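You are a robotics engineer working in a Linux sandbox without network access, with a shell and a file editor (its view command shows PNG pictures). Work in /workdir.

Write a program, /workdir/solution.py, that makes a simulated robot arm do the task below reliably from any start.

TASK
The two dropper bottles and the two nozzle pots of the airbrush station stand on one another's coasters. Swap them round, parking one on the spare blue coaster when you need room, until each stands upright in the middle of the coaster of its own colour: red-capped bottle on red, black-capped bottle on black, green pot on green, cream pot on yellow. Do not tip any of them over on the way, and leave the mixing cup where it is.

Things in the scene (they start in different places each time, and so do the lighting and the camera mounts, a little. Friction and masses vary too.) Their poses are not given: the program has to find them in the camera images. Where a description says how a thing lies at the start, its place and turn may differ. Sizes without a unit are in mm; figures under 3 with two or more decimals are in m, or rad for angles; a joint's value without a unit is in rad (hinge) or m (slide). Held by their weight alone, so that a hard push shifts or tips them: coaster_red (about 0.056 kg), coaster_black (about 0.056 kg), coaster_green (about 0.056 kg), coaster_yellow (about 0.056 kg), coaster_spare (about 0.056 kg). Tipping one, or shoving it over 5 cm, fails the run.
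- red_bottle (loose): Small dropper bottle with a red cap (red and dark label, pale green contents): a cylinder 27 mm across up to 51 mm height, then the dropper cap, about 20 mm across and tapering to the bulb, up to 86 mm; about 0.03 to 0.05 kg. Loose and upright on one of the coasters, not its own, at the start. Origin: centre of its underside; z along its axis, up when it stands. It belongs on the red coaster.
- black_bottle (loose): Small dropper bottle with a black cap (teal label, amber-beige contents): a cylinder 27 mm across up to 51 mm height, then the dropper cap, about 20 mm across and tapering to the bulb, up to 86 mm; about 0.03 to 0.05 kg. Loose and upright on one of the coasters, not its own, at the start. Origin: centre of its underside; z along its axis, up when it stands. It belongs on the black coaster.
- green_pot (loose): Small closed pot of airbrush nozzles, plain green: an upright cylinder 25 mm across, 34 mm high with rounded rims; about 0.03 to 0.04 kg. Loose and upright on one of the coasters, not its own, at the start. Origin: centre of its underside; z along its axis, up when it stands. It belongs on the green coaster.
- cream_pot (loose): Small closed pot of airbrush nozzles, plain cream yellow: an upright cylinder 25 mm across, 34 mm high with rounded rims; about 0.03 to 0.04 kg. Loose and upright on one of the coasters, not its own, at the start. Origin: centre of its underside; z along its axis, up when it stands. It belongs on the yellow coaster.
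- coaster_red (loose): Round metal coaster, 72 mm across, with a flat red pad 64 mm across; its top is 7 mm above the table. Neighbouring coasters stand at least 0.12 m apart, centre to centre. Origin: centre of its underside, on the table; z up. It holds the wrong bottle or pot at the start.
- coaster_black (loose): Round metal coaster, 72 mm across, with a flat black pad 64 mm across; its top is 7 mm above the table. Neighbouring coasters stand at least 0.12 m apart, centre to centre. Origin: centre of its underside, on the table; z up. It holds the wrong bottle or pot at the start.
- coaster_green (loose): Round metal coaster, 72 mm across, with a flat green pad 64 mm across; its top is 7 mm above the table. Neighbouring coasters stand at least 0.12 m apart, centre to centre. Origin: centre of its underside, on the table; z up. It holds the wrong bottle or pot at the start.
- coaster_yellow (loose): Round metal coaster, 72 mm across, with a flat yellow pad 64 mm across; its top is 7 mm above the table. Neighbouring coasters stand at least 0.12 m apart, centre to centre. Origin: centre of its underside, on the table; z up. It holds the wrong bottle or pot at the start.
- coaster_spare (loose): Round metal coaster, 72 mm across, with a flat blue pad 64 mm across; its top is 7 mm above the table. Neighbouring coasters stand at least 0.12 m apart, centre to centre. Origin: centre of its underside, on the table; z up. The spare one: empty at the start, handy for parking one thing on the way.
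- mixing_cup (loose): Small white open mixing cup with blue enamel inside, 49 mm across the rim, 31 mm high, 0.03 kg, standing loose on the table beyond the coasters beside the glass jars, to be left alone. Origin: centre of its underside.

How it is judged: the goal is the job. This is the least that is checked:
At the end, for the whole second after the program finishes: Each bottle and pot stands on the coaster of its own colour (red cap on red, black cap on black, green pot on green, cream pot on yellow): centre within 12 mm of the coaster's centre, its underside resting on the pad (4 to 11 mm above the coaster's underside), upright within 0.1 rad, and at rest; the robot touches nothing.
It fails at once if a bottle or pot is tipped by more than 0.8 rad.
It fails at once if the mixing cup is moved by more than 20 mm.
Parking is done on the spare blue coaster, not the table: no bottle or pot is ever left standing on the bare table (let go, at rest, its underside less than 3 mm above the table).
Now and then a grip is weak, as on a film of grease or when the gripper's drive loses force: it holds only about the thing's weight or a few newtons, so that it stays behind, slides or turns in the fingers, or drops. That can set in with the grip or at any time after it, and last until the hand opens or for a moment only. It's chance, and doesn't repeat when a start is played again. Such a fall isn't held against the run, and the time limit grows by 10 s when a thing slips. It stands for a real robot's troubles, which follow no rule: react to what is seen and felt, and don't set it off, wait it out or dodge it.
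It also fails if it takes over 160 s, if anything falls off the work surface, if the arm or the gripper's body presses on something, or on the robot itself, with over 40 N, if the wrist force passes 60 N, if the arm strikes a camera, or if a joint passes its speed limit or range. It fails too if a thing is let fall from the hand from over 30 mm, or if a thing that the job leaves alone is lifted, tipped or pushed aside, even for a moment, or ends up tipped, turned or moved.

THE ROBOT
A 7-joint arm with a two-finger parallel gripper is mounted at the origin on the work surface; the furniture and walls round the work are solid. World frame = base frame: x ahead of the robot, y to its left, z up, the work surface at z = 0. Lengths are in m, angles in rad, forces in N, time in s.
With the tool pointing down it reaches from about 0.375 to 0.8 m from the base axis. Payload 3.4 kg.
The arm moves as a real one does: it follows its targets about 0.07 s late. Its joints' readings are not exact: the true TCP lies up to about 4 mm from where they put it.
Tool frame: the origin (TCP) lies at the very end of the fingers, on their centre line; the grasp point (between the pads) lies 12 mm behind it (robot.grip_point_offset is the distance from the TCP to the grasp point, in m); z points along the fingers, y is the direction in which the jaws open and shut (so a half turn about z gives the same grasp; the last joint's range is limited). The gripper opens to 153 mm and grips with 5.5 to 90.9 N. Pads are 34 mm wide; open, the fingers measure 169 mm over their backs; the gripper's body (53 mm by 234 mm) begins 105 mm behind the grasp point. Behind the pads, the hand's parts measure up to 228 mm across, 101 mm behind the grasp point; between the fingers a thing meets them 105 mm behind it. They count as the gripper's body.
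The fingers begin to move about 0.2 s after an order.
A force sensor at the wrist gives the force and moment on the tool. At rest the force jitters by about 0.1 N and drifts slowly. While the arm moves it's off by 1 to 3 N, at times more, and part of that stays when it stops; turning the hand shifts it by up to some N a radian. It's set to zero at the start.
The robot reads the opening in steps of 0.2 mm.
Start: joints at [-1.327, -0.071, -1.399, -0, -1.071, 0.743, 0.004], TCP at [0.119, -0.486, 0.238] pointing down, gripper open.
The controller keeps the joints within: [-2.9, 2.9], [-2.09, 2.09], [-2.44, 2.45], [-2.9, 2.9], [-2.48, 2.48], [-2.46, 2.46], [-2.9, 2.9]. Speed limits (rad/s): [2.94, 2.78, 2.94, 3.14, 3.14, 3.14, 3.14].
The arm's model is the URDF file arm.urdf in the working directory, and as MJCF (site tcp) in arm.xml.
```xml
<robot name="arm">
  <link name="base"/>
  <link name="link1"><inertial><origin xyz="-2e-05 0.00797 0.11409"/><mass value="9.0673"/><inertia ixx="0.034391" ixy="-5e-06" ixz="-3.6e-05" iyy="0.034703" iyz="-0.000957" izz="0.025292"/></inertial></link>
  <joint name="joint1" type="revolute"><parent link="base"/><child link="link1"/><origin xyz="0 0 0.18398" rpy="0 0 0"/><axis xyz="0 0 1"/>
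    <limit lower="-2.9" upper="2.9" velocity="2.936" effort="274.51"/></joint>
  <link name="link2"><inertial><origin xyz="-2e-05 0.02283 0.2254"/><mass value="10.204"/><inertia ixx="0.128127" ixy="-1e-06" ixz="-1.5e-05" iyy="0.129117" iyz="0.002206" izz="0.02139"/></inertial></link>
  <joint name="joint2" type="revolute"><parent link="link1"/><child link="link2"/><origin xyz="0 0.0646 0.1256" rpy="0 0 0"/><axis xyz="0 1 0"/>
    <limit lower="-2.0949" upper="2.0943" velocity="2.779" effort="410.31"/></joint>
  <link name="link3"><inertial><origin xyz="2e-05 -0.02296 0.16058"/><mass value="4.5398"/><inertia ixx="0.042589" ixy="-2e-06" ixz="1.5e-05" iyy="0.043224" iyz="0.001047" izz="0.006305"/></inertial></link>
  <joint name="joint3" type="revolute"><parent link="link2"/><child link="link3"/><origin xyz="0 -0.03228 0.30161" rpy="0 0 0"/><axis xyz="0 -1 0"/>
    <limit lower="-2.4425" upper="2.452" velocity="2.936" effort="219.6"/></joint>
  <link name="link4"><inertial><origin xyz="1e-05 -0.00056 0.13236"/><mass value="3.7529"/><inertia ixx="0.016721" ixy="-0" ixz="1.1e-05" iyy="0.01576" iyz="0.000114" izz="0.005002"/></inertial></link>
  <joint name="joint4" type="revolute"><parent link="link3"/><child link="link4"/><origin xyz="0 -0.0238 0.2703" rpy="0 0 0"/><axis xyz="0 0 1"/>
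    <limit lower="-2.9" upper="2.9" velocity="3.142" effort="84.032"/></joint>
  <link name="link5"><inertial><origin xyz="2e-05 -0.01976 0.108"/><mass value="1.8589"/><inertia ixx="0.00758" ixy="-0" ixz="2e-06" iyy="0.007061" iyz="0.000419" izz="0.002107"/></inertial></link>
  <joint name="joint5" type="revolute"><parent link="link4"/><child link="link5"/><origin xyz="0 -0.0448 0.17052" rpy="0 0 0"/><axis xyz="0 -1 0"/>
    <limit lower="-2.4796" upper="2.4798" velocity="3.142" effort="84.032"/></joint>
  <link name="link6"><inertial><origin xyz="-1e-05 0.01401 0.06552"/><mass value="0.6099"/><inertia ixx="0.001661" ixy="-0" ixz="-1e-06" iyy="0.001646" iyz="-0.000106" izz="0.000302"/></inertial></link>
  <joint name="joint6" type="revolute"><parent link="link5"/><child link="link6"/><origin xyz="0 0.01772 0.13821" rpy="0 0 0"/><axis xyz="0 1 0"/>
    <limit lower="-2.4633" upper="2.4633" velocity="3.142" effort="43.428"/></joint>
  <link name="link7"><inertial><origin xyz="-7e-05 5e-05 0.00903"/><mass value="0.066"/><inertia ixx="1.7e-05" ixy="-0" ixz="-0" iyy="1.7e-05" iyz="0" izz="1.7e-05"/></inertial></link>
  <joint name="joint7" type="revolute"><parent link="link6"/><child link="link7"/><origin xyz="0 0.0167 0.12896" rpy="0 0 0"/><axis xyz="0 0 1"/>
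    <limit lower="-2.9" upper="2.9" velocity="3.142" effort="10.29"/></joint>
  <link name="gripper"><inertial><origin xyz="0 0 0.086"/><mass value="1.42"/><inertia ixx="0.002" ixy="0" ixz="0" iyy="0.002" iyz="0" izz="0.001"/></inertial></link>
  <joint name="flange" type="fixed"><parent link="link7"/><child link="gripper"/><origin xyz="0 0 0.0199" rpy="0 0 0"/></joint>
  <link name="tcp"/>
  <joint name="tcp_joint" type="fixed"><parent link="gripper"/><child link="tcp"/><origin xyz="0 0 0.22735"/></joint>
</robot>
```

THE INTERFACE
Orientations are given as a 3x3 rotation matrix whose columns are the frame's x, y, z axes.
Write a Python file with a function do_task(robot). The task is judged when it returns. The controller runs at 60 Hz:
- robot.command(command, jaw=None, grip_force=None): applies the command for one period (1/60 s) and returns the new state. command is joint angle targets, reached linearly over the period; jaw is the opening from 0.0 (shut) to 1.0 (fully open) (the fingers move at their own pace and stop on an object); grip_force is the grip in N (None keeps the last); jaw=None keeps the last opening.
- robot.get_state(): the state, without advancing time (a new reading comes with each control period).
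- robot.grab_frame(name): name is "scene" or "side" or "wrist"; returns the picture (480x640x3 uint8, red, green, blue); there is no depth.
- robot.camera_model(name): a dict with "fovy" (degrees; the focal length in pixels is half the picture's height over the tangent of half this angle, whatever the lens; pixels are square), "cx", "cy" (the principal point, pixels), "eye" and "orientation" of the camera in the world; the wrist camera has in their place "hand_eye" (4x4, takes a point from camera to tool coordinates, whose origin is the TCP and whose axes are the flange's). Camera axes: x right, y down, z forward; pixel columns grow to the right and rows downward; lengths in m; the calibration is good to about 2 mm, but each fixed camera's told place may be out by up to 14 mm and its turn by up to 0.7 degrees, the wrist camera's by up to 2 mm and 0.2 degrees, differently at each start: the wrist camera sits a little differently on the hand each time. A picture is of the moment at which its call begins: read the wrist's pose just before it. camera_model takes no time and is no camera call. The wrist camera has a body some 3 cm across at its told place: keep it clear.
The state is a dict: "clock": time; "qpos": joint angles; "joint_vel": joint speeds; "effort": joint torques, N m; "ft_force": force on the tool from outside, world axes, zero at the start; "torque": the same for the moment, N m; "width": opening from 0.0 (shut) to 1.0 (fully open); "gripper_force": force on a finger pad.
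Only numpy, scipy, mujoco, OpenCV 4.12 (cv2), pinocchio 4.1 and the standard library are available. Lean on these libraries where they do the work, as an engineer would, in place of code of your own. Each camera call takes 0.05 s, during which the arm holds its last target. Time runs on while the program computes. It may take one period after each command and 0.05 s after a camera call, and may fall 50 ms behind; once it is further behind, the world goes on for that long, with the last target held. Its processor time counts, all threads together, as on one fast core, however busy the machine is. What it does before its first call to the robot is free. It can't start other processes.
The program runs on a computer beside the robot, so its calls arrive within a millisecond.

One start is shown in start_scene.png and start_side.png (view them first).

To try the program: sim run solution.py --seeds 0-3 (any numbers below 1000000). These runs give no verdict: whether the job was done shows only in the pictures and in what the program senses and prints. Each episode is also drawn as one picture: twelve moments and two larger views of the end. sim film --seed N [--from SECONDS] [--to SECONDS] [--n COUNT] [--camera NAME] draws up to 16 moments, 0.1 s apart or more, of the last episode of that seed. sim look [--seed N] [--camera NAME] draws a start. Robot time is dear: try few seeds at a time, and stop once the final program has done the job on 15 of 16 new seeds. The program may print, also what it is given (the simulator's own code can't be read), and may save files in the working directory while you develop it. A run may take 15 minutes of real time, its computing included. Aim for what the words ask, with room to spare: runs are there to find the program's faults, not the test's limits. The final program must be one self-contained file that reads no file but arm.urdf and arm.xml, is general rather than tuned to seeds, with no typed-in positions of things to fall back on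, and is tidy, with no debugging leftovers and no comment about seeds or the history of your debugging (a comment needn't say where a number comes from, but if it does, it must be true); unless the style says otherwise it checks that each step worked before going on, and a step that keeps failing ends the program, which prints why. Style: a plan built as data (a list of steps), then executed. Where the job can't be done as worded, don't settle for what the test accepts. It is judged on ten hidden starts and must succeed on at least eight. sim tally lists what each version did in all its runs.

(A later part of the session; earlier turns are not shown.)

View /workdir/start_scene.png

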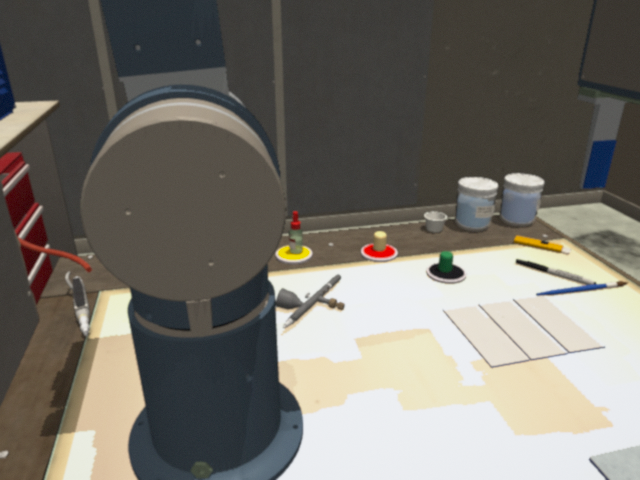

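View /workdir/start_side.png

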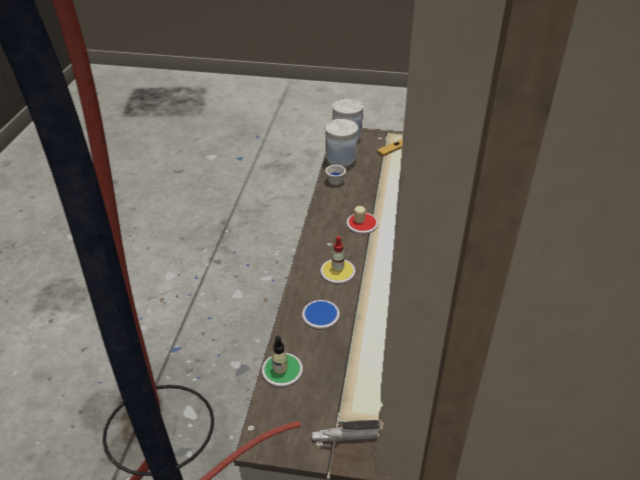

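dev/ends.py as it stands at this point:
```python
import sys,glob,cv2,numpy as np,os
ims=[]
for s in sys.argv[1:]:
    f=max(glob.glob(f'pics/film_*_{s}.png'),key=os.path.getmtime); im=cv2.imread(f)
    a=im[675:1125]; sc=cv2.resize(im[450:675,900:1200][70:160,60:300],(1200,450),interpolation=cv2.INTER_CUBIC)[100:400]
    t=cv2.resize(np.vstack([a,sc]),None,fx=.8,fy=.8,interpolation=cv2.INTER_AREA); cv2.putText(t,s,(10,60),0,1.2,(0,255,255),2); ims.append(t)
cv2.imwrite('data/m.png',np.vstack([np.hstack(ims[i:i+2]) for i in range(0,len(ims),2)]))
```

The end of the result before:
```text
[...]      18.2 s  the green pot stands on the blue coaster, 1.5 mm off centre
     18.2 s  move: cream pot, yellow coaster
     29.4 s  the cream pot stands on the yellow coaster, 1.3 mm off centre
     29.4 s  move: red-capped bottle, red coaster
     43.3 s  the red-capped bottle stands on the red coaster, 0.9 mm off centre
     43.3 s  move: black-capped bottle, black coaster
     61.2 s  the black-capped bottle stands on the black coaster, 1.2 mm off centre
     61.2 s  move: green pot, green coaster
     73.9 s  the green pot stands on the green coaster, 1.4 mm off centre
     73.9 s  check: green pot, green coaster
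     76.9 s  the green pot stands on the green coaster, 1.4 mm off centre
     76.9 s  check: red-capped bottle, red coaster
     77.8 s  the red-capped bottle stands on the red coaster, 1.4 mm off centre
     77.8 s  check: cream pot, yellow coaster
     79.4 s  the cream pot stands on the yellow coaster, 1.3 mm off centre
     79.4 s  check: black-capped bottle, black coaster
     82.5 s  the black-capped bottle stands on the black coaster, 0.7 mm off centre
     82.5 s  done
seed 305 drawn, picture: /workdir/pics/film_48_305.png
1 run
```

```bash
cd /workdir && md5sum solution.py && sim run solution.py --seeds 400-405 > data/v1.txt; grep -v 'check:\|move:\|park:\|stands on\|printed\|drawn' data/v1.txt; grep -B8 done data/v1.txt | grep -o '[0-9.]* mm off' | tr '\n' ' '; python dev/ends.py 400 401 402 403 404 405
```

```text
438d855bab7037249f4fde18a7fa92db  solution.py
seed 400: ran (77.13 s, 0.57 s of it while the program computed)
  peaks (forces smoothed over 0.04 s; joint_speed as a share of its limit): {'wrist_N': 12.0, 'joint_speed': 0.34}
     75.8 s  done
seed 401: ran (81.5 s, 0.43 s of it while the program computed)
  peaks (forces smoothed over 0.04 s; joint_speed as a share of its limit): {'wrist_N': 11.47, 'joint_speed': 0.47}
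     80.2 s  done
seed 402: ran (66.97 s, 0.55 s of it while the program computed)
  peaks (forces smoothed over 0.04 s; joint_speed as a share of its limit): {'wrist_N': 11.04, 'joint_speed': 0.43}
     65.6 s  done
seed 403: ran (67.78 s, 0.54 s of it while the program computed)
  peaks (forces smoothed over 0.04 s; joint_speed as a share of its limit): {'wrist_N': 11.46, 'joint_speed': 0.39}
     66.4 s  done
seed 404: ran (81.27 s, 0.47 s of it while the program computed)
  peaks (forces smoothed over 0.04 s; joint_speed as a share of its limit): {'wrist_N': 11.77, 'joint_speed': 0.31}
     79.9 s  done
seed 405: ran (77.45 s, 0.38 s of it while the program computed)
  peaks (forces smoothed over 0.04 s; joint_speed as a share of its limit): {'wrist_N': 11.44, 'joint_speed': 0.44}
     46.7 s  the green pot has slid 10 mm and turned 0.00 rad
     47.9 s  set the green pot down to grip it afresh
     76.1 s  done
6 run
1.9 mm off 1.7 mm off 1.0 mm off 0.9 mm off 1.4 mm off 1.0 mm off 1.5 mm off 1.3 mm off 0.4 mm off 0.3 mm off 0.5 mm off 0.5 mm off 1.8 mm off 1.1 mm off 2.5 mm off 1.8 mm off 1.4 mm off 0.7 mm off 1.7 mm off 1.6 mm off 1.4 mm off 1.5 mm off 1.0 mm off 0.8 mm off
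```

View /workdir/data/m.png

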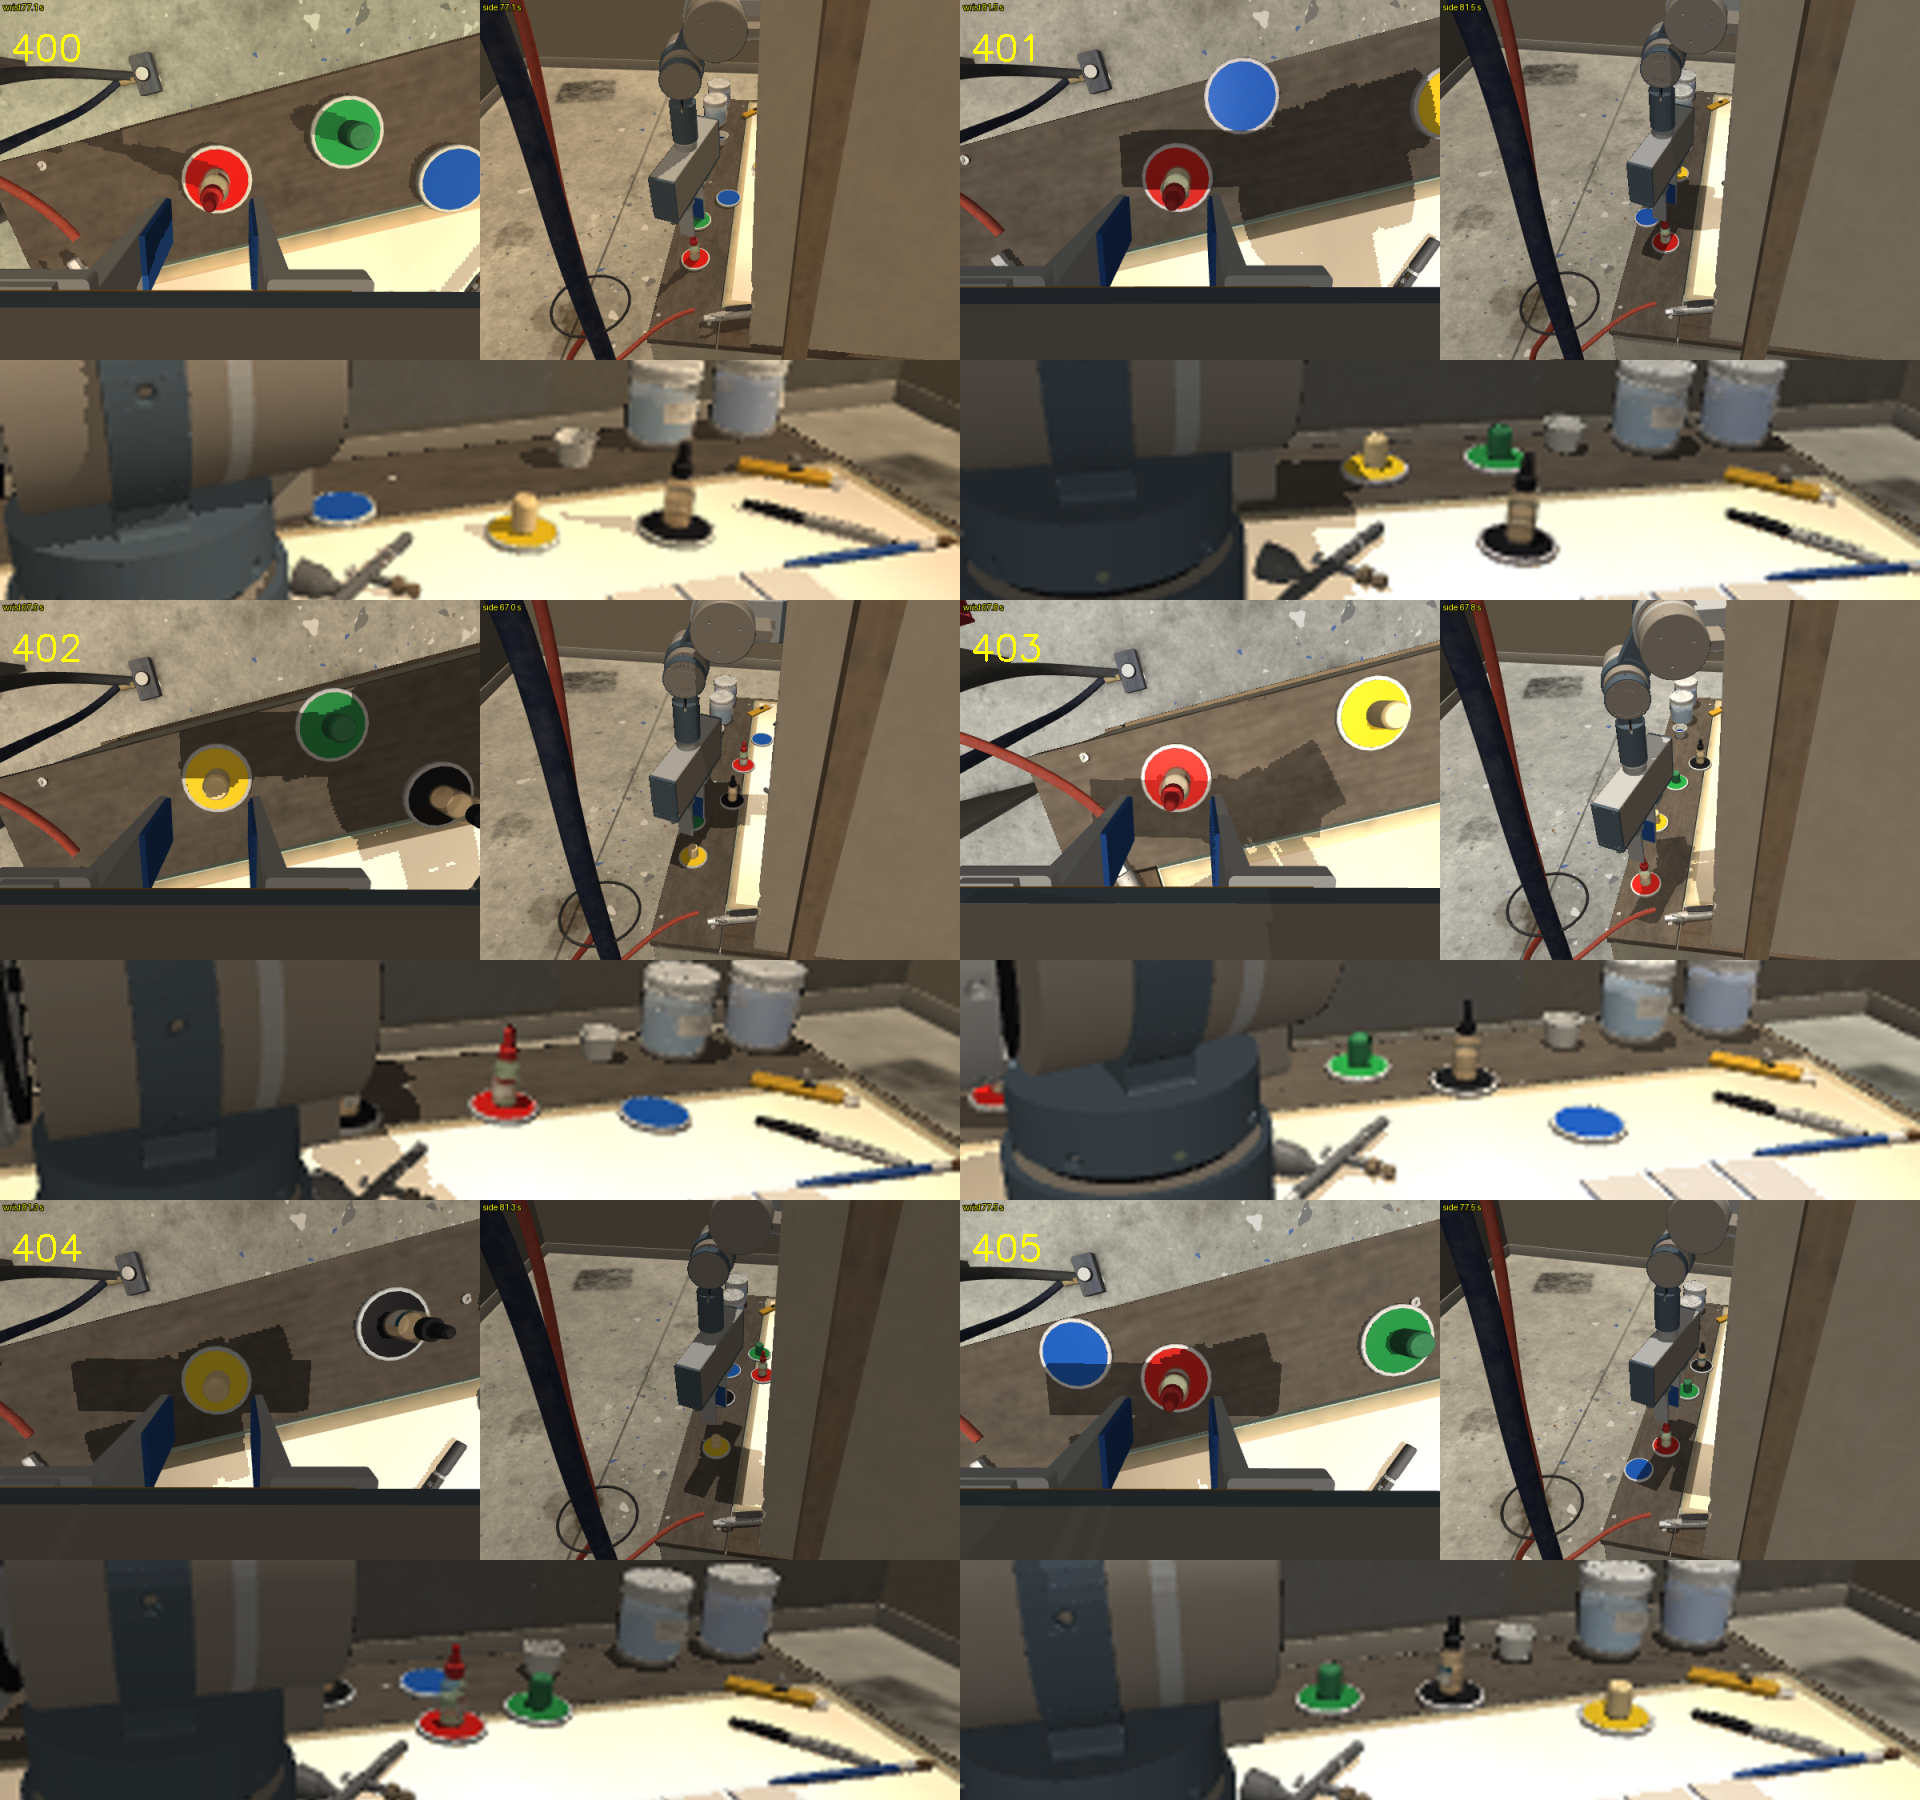

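```bash
cd /workdir && sim run solution.py --seeds 406-411 > data/v2.txt; grep -v 'check:\|move:\|park:\|stands on\|printed\|drawn' data/v2.txt; grep -B8 done data/v2.txt | grep -o '[0-9.]* mm off' | tr '\n' ' '; python dev/ends.py 406 407 408 409 410 411
```

```text
seed 406: ran (88.43 s, 0.21 s of it while the program computed)
  peaks (forces smoothed over 0.04 s; joint_speed as a share of its limit): {'wrist_N': 11.03, 'joint_speed': 0.48}
     22.3 s  the black-capped bottle has slid 5 mm and turned 0.00 rad
     87.1 s  done
seed 407: ran (69.8 s, 0.5 s of it while the program computed)
  peaks (forces smoothed over 0.04 s; joint_speed as a share of its limit): {'wrist_N': 10.9, 'joint_speed': 0.46}
     68.5 s  done
seed 408: ran (65.28 s, 0.9 s of it while the program computed)
  peaks (forces smoothed over 0.04 s; joint_speed as a share of its limit): {'wrist_N': 11.31, 'joint_speed': 0.38}
     63.9 s  done
seed 409: ran (70.69 s, 0.44 s of it while the program computed)
  peaks (forces smoothed over 0.04 s; joint_speed as a share of its limit): {'wrist_N': 11.51, 'joint_speed': 0.45}
     69.3 s  done
seed 410: ran (86.03 s, 0.38 s of it while the program computed)
  peaks (forces smoothed over 0.04 s; joint_speed as a share of its limit): {'wrist_N': 10.23, 'joint_speed': 0.45}
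     33.6 s  the red-capped bottle has slid 5 mm and turned 0.00 rad
     43.8 s  the black-capped bottle has slid 1 mm and turned 0.00 rad
     84.7 s  done
seed 411: ran (86.84 s, 0.33 s of it while the program computed)
  peaks (forces smoothed over 0.04 s; joint_speed as a share of its limit): {'wrist_N': 11.11, 'joint_speed': 0.48}
     85.5 s  done
6 run
0.5 mm off 0.3 mm off 1.9 mm off 1.8 mm off 1.2 mm off 1.1 mm off 0.8 mm off 2.1 mm off 1.4 mm off 2.0 mm off 0.4 mm off 0.7 mm off 1.4 mm off 1.4 mm off 0.6 mm off 1.1 mm off 1.2 mm off 1.9 mm off 0.8 mm off 1.4 mm off 1.8 mm off 1.2 mm off 1.4 mm off 1.1 mm off
```

View /workdir/data/m.png

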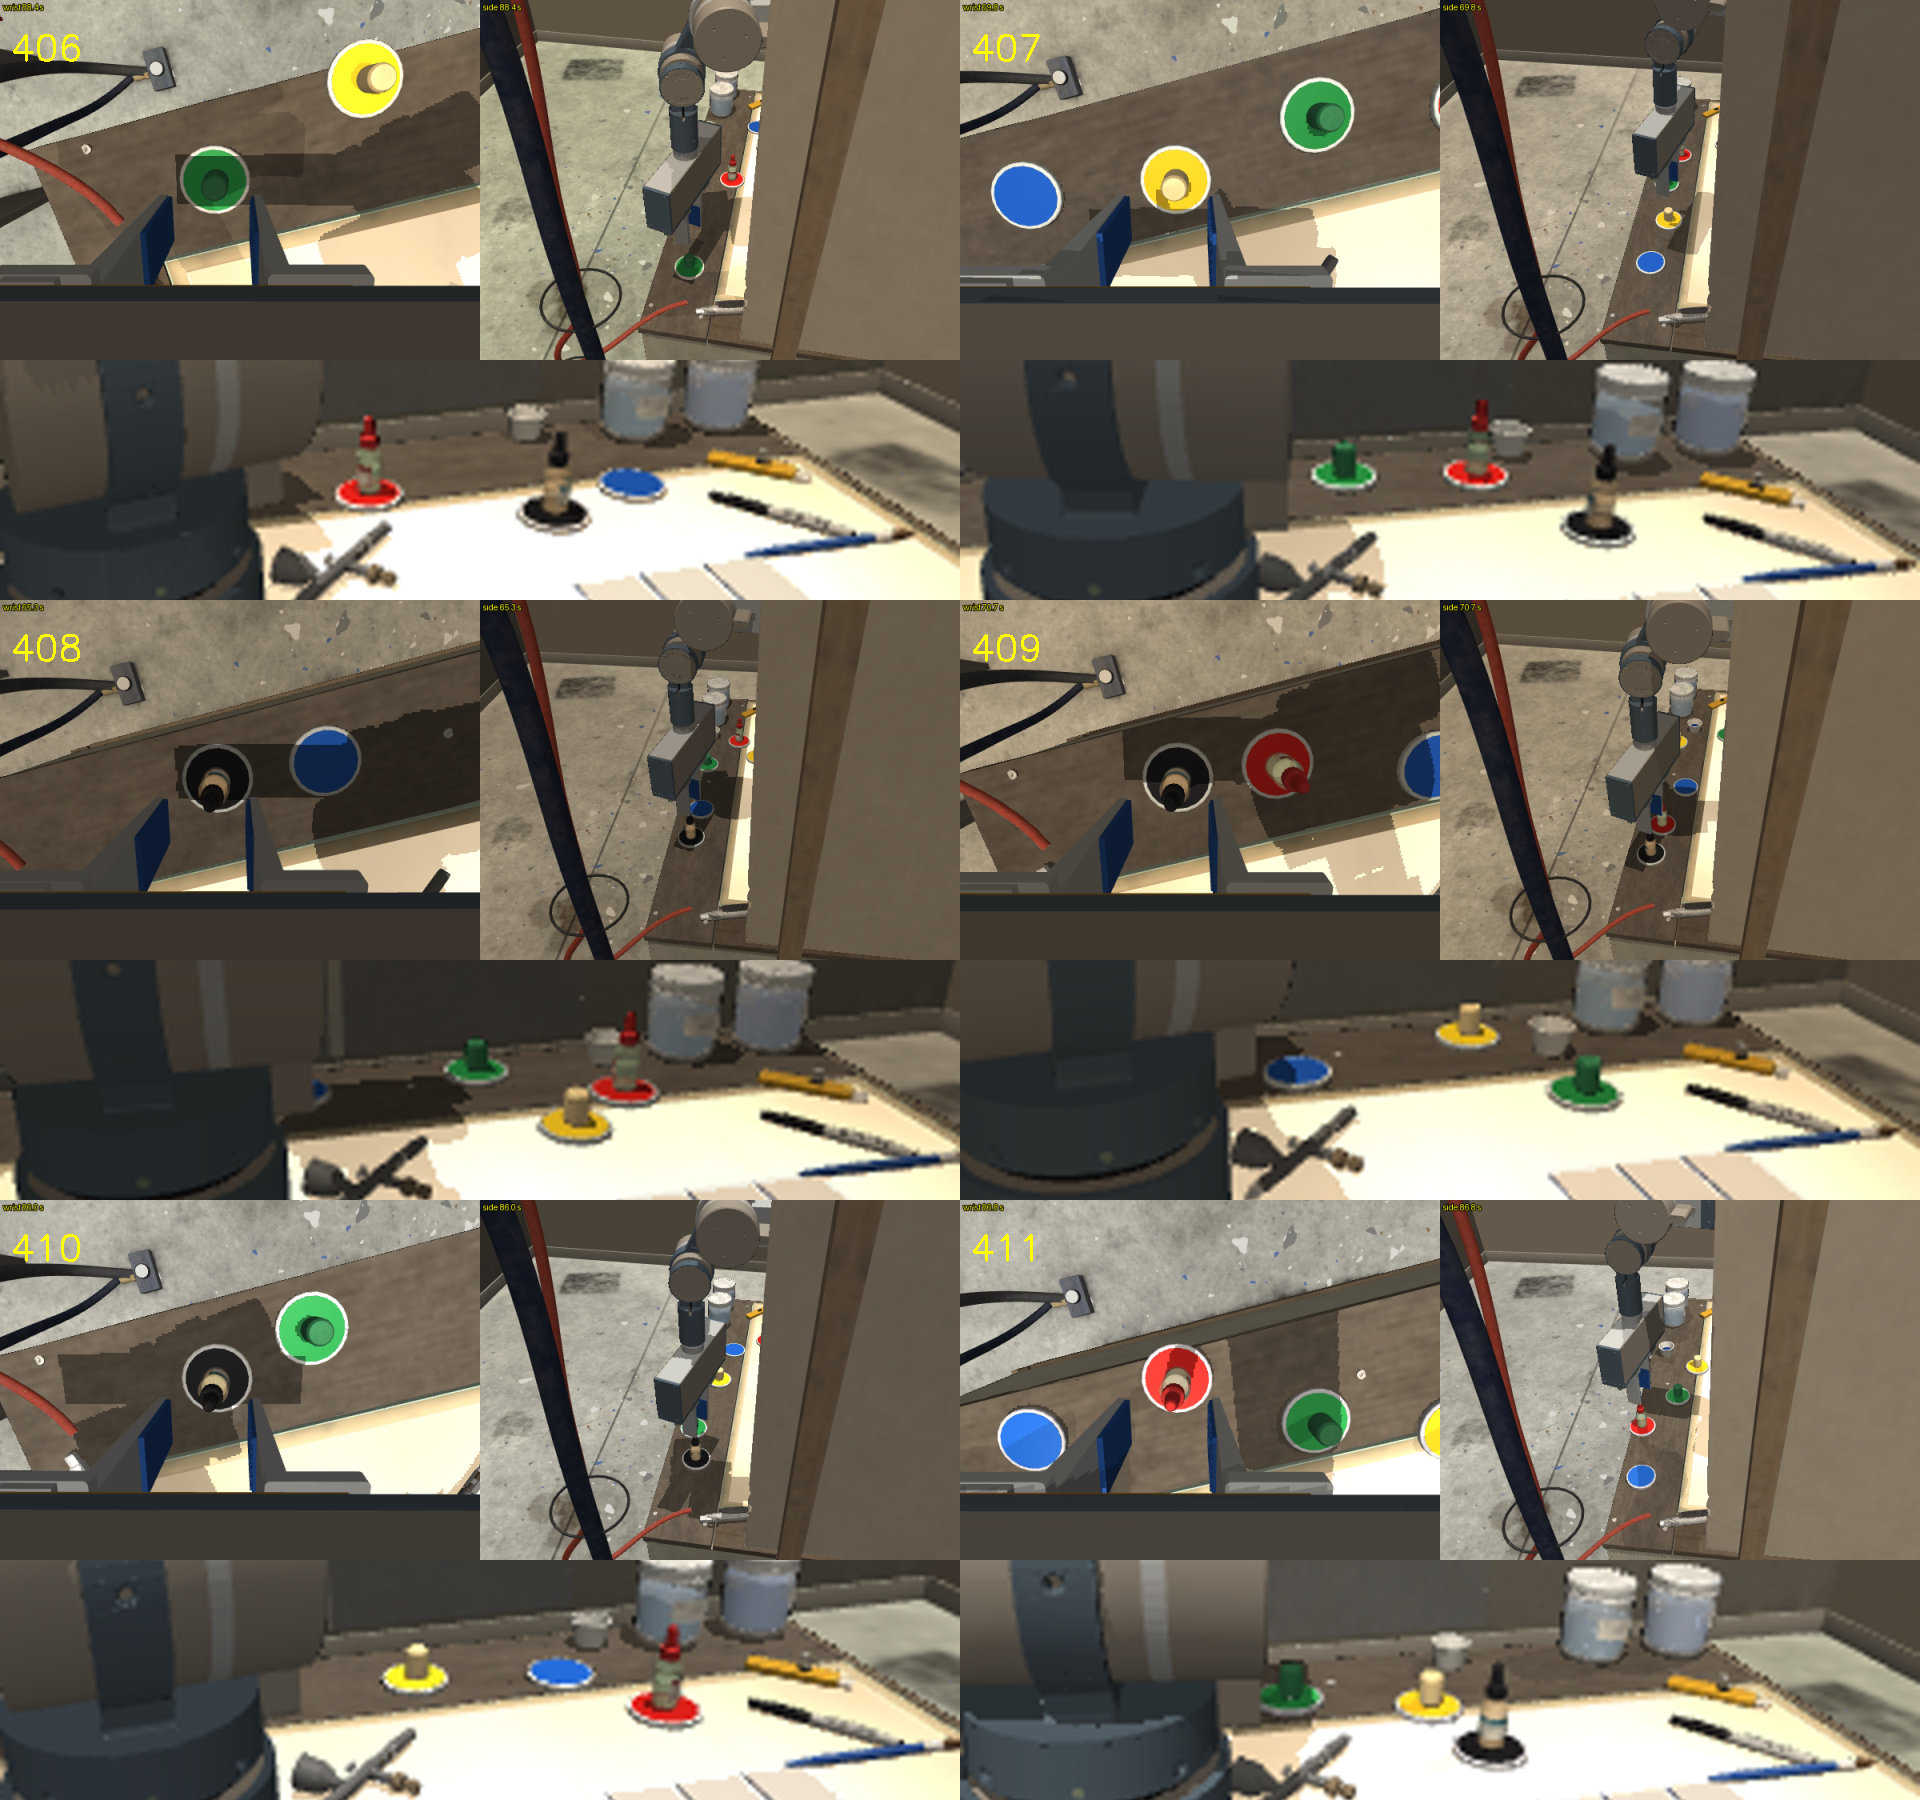

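```bash
cd /workdir && sim run solution.py --seeds 412-415 > data/v3.txt; grep -v 'check:\|move:\|park:\|stands on\|printed\|drawn' data/v3.txt; grep -B8 done data/v3.txt | grep -o '[0-9.]* mm off' | tr '\n' ' '; python dev/ends.py 412 413 414 415; echo; md5sum solution.py; sim tally | tail -3
```

```text
seed 412: ran (69.97 s, 0.55 s of it while the program computed)
  peaks (forces smoothed over 0.04 s; joint_speed as a share of its limit): {'wrist_N': 11.18, 'joint_speed': 0.48}
     68.6 s  done
seed 413: ran (81.59 s, 0.46 s of it while the program computed)
  peaks (forces smoothed over 0.04 s; joint_speed as a share of its limit): {'wrist_N': 10.27, 'joint_speed': 0.48}
     58.5 s  the cream pot has slid 11 mm and turned 0.00 rad
     59.7 s  set the cream pot down to grip it afresh
     63.0 s  the cream pot has slid 10 mm and turned 0.00 rad
     64.3 s  set the cream pot down to grip it afresh
     80.2 s  done
seed 414: ran (87.58 s, 0.53 s of it while the program computed)
  peaks (forces smoothed over 0.04 s; joint_speed as a share of its limit): {'wrist_N': 11.97, 'joint_speed': 0.39}
     12.7 s  the red-capped bottle has slid 7 mm and turned 0.00 rad
     14.0 s  set the red-capped bottle down to grip it afresh
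     55.4 s  the green pot has slid 9 mm and turned 0.00 rad
     56.7 s  set the green pot down to grip it afresh
     86.2 s  done
seed 415: ran (73.23 s, 0.52 s of it while the program computed)
  peaks (forces smoothed over 0.04 s; joint_speed as a share of its limit): {'wrist_N': 10.38, 'joint_speed': 0.47}
     71.9 s  done
4 run
1.0 mm off 1.1 mm off 2.1 mm off 1.0 mm off 0.9 mm off 1.3 mm off 0.9 mm off 0.3 mm off 0.6 mm off 0.8 mm off 0.8 mm off 0.6 mm off 1.3 mm off 1.0 mm off 1.1 mm off 1.4 mm off 
438d855bab7037249f4fde18a7fa92db  solution.py
version 13, solution.py: 6 runs, on seeds 300-305; peak wrist force 12 N, highest fall 0 mm, largest shift of a thing to be left alone 0 mm
version 14, dev/short.py: 1 runs, on seeds 305; peak wrist force 10 N, highest fall 0 mm, largest shift of a thing to be left alone 0 mm
version 15, solution.py as it stands: 17 runs, on seeds 305,400-415; peak wrist force 12 N, highest fall 0 mm, largest shift of a thing to be left alone 0 mm
```

View /workdir/data/m.png

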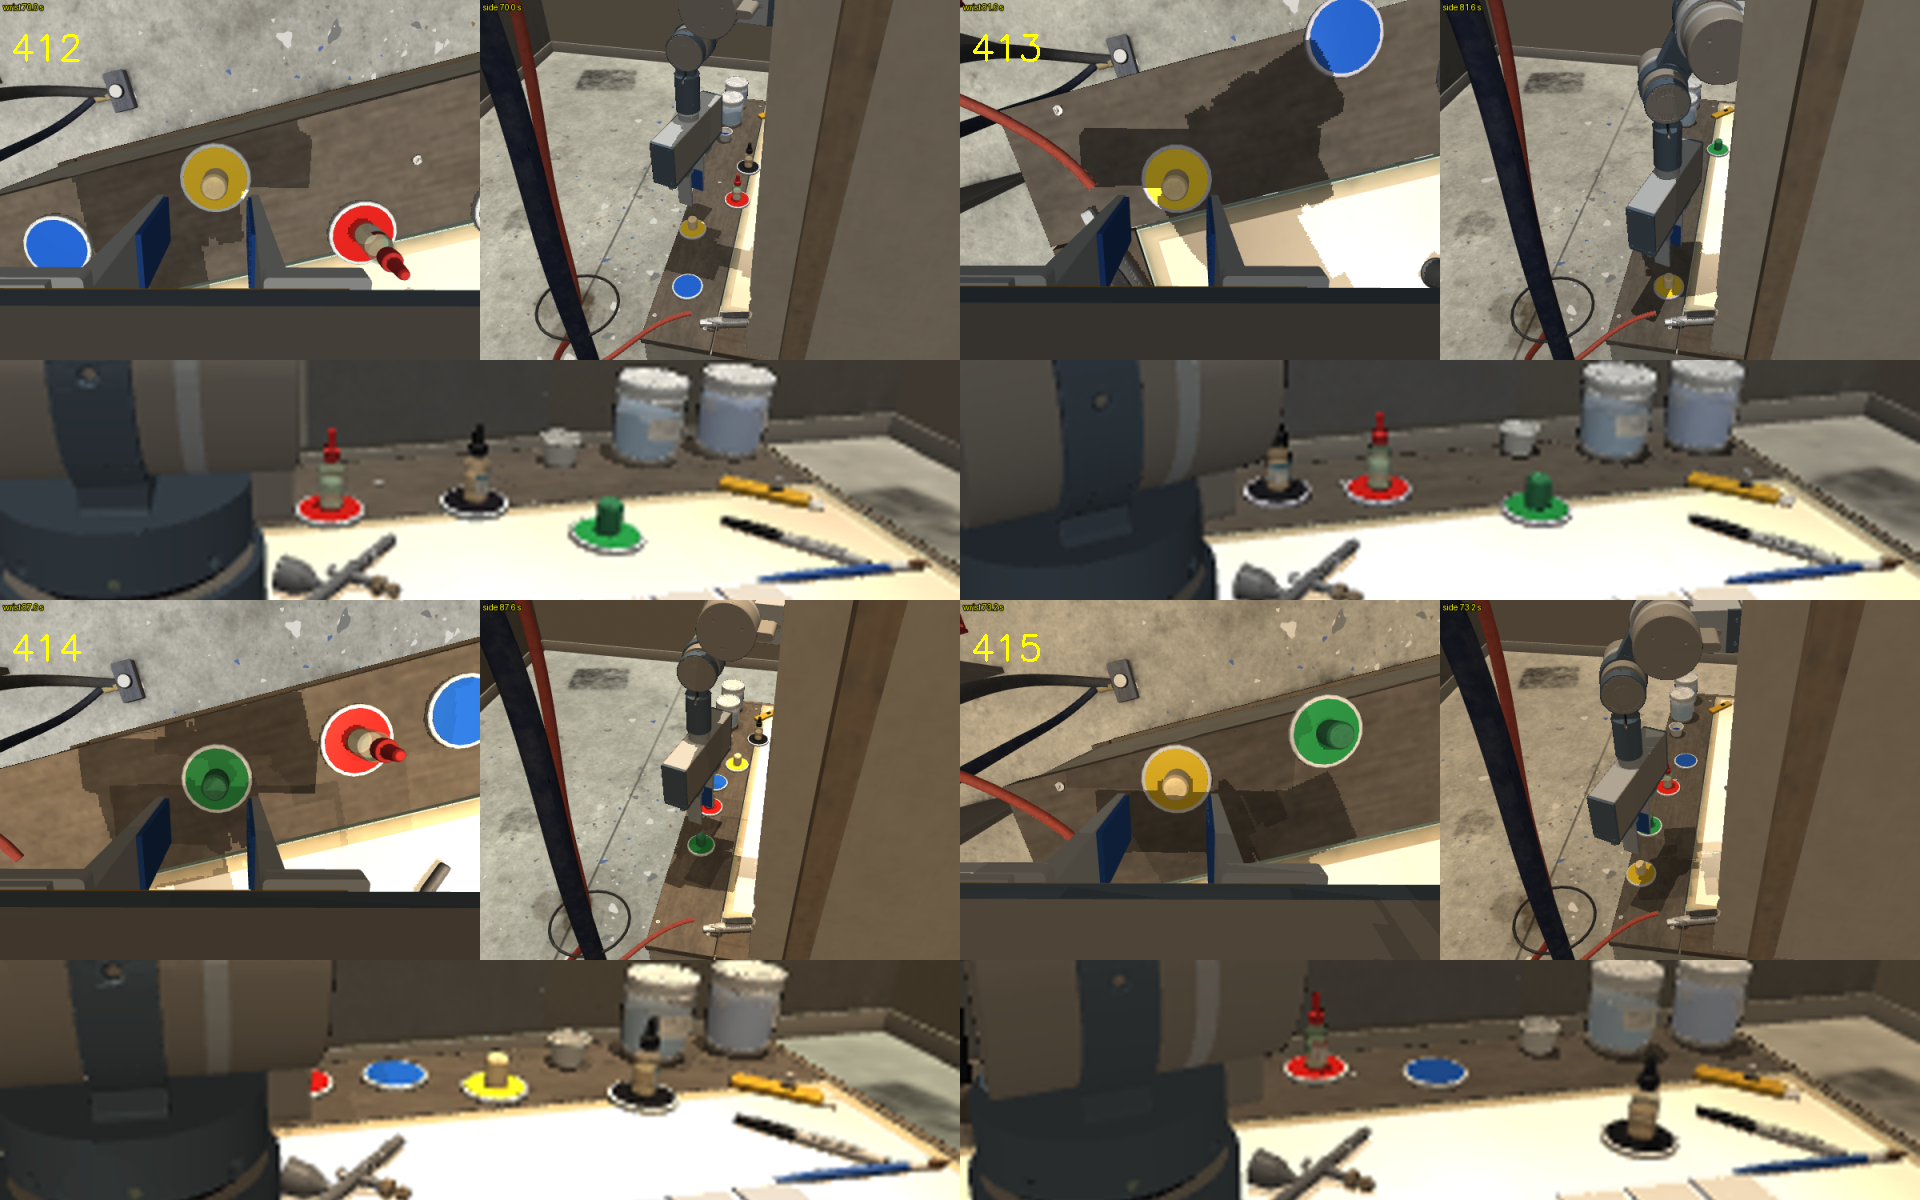

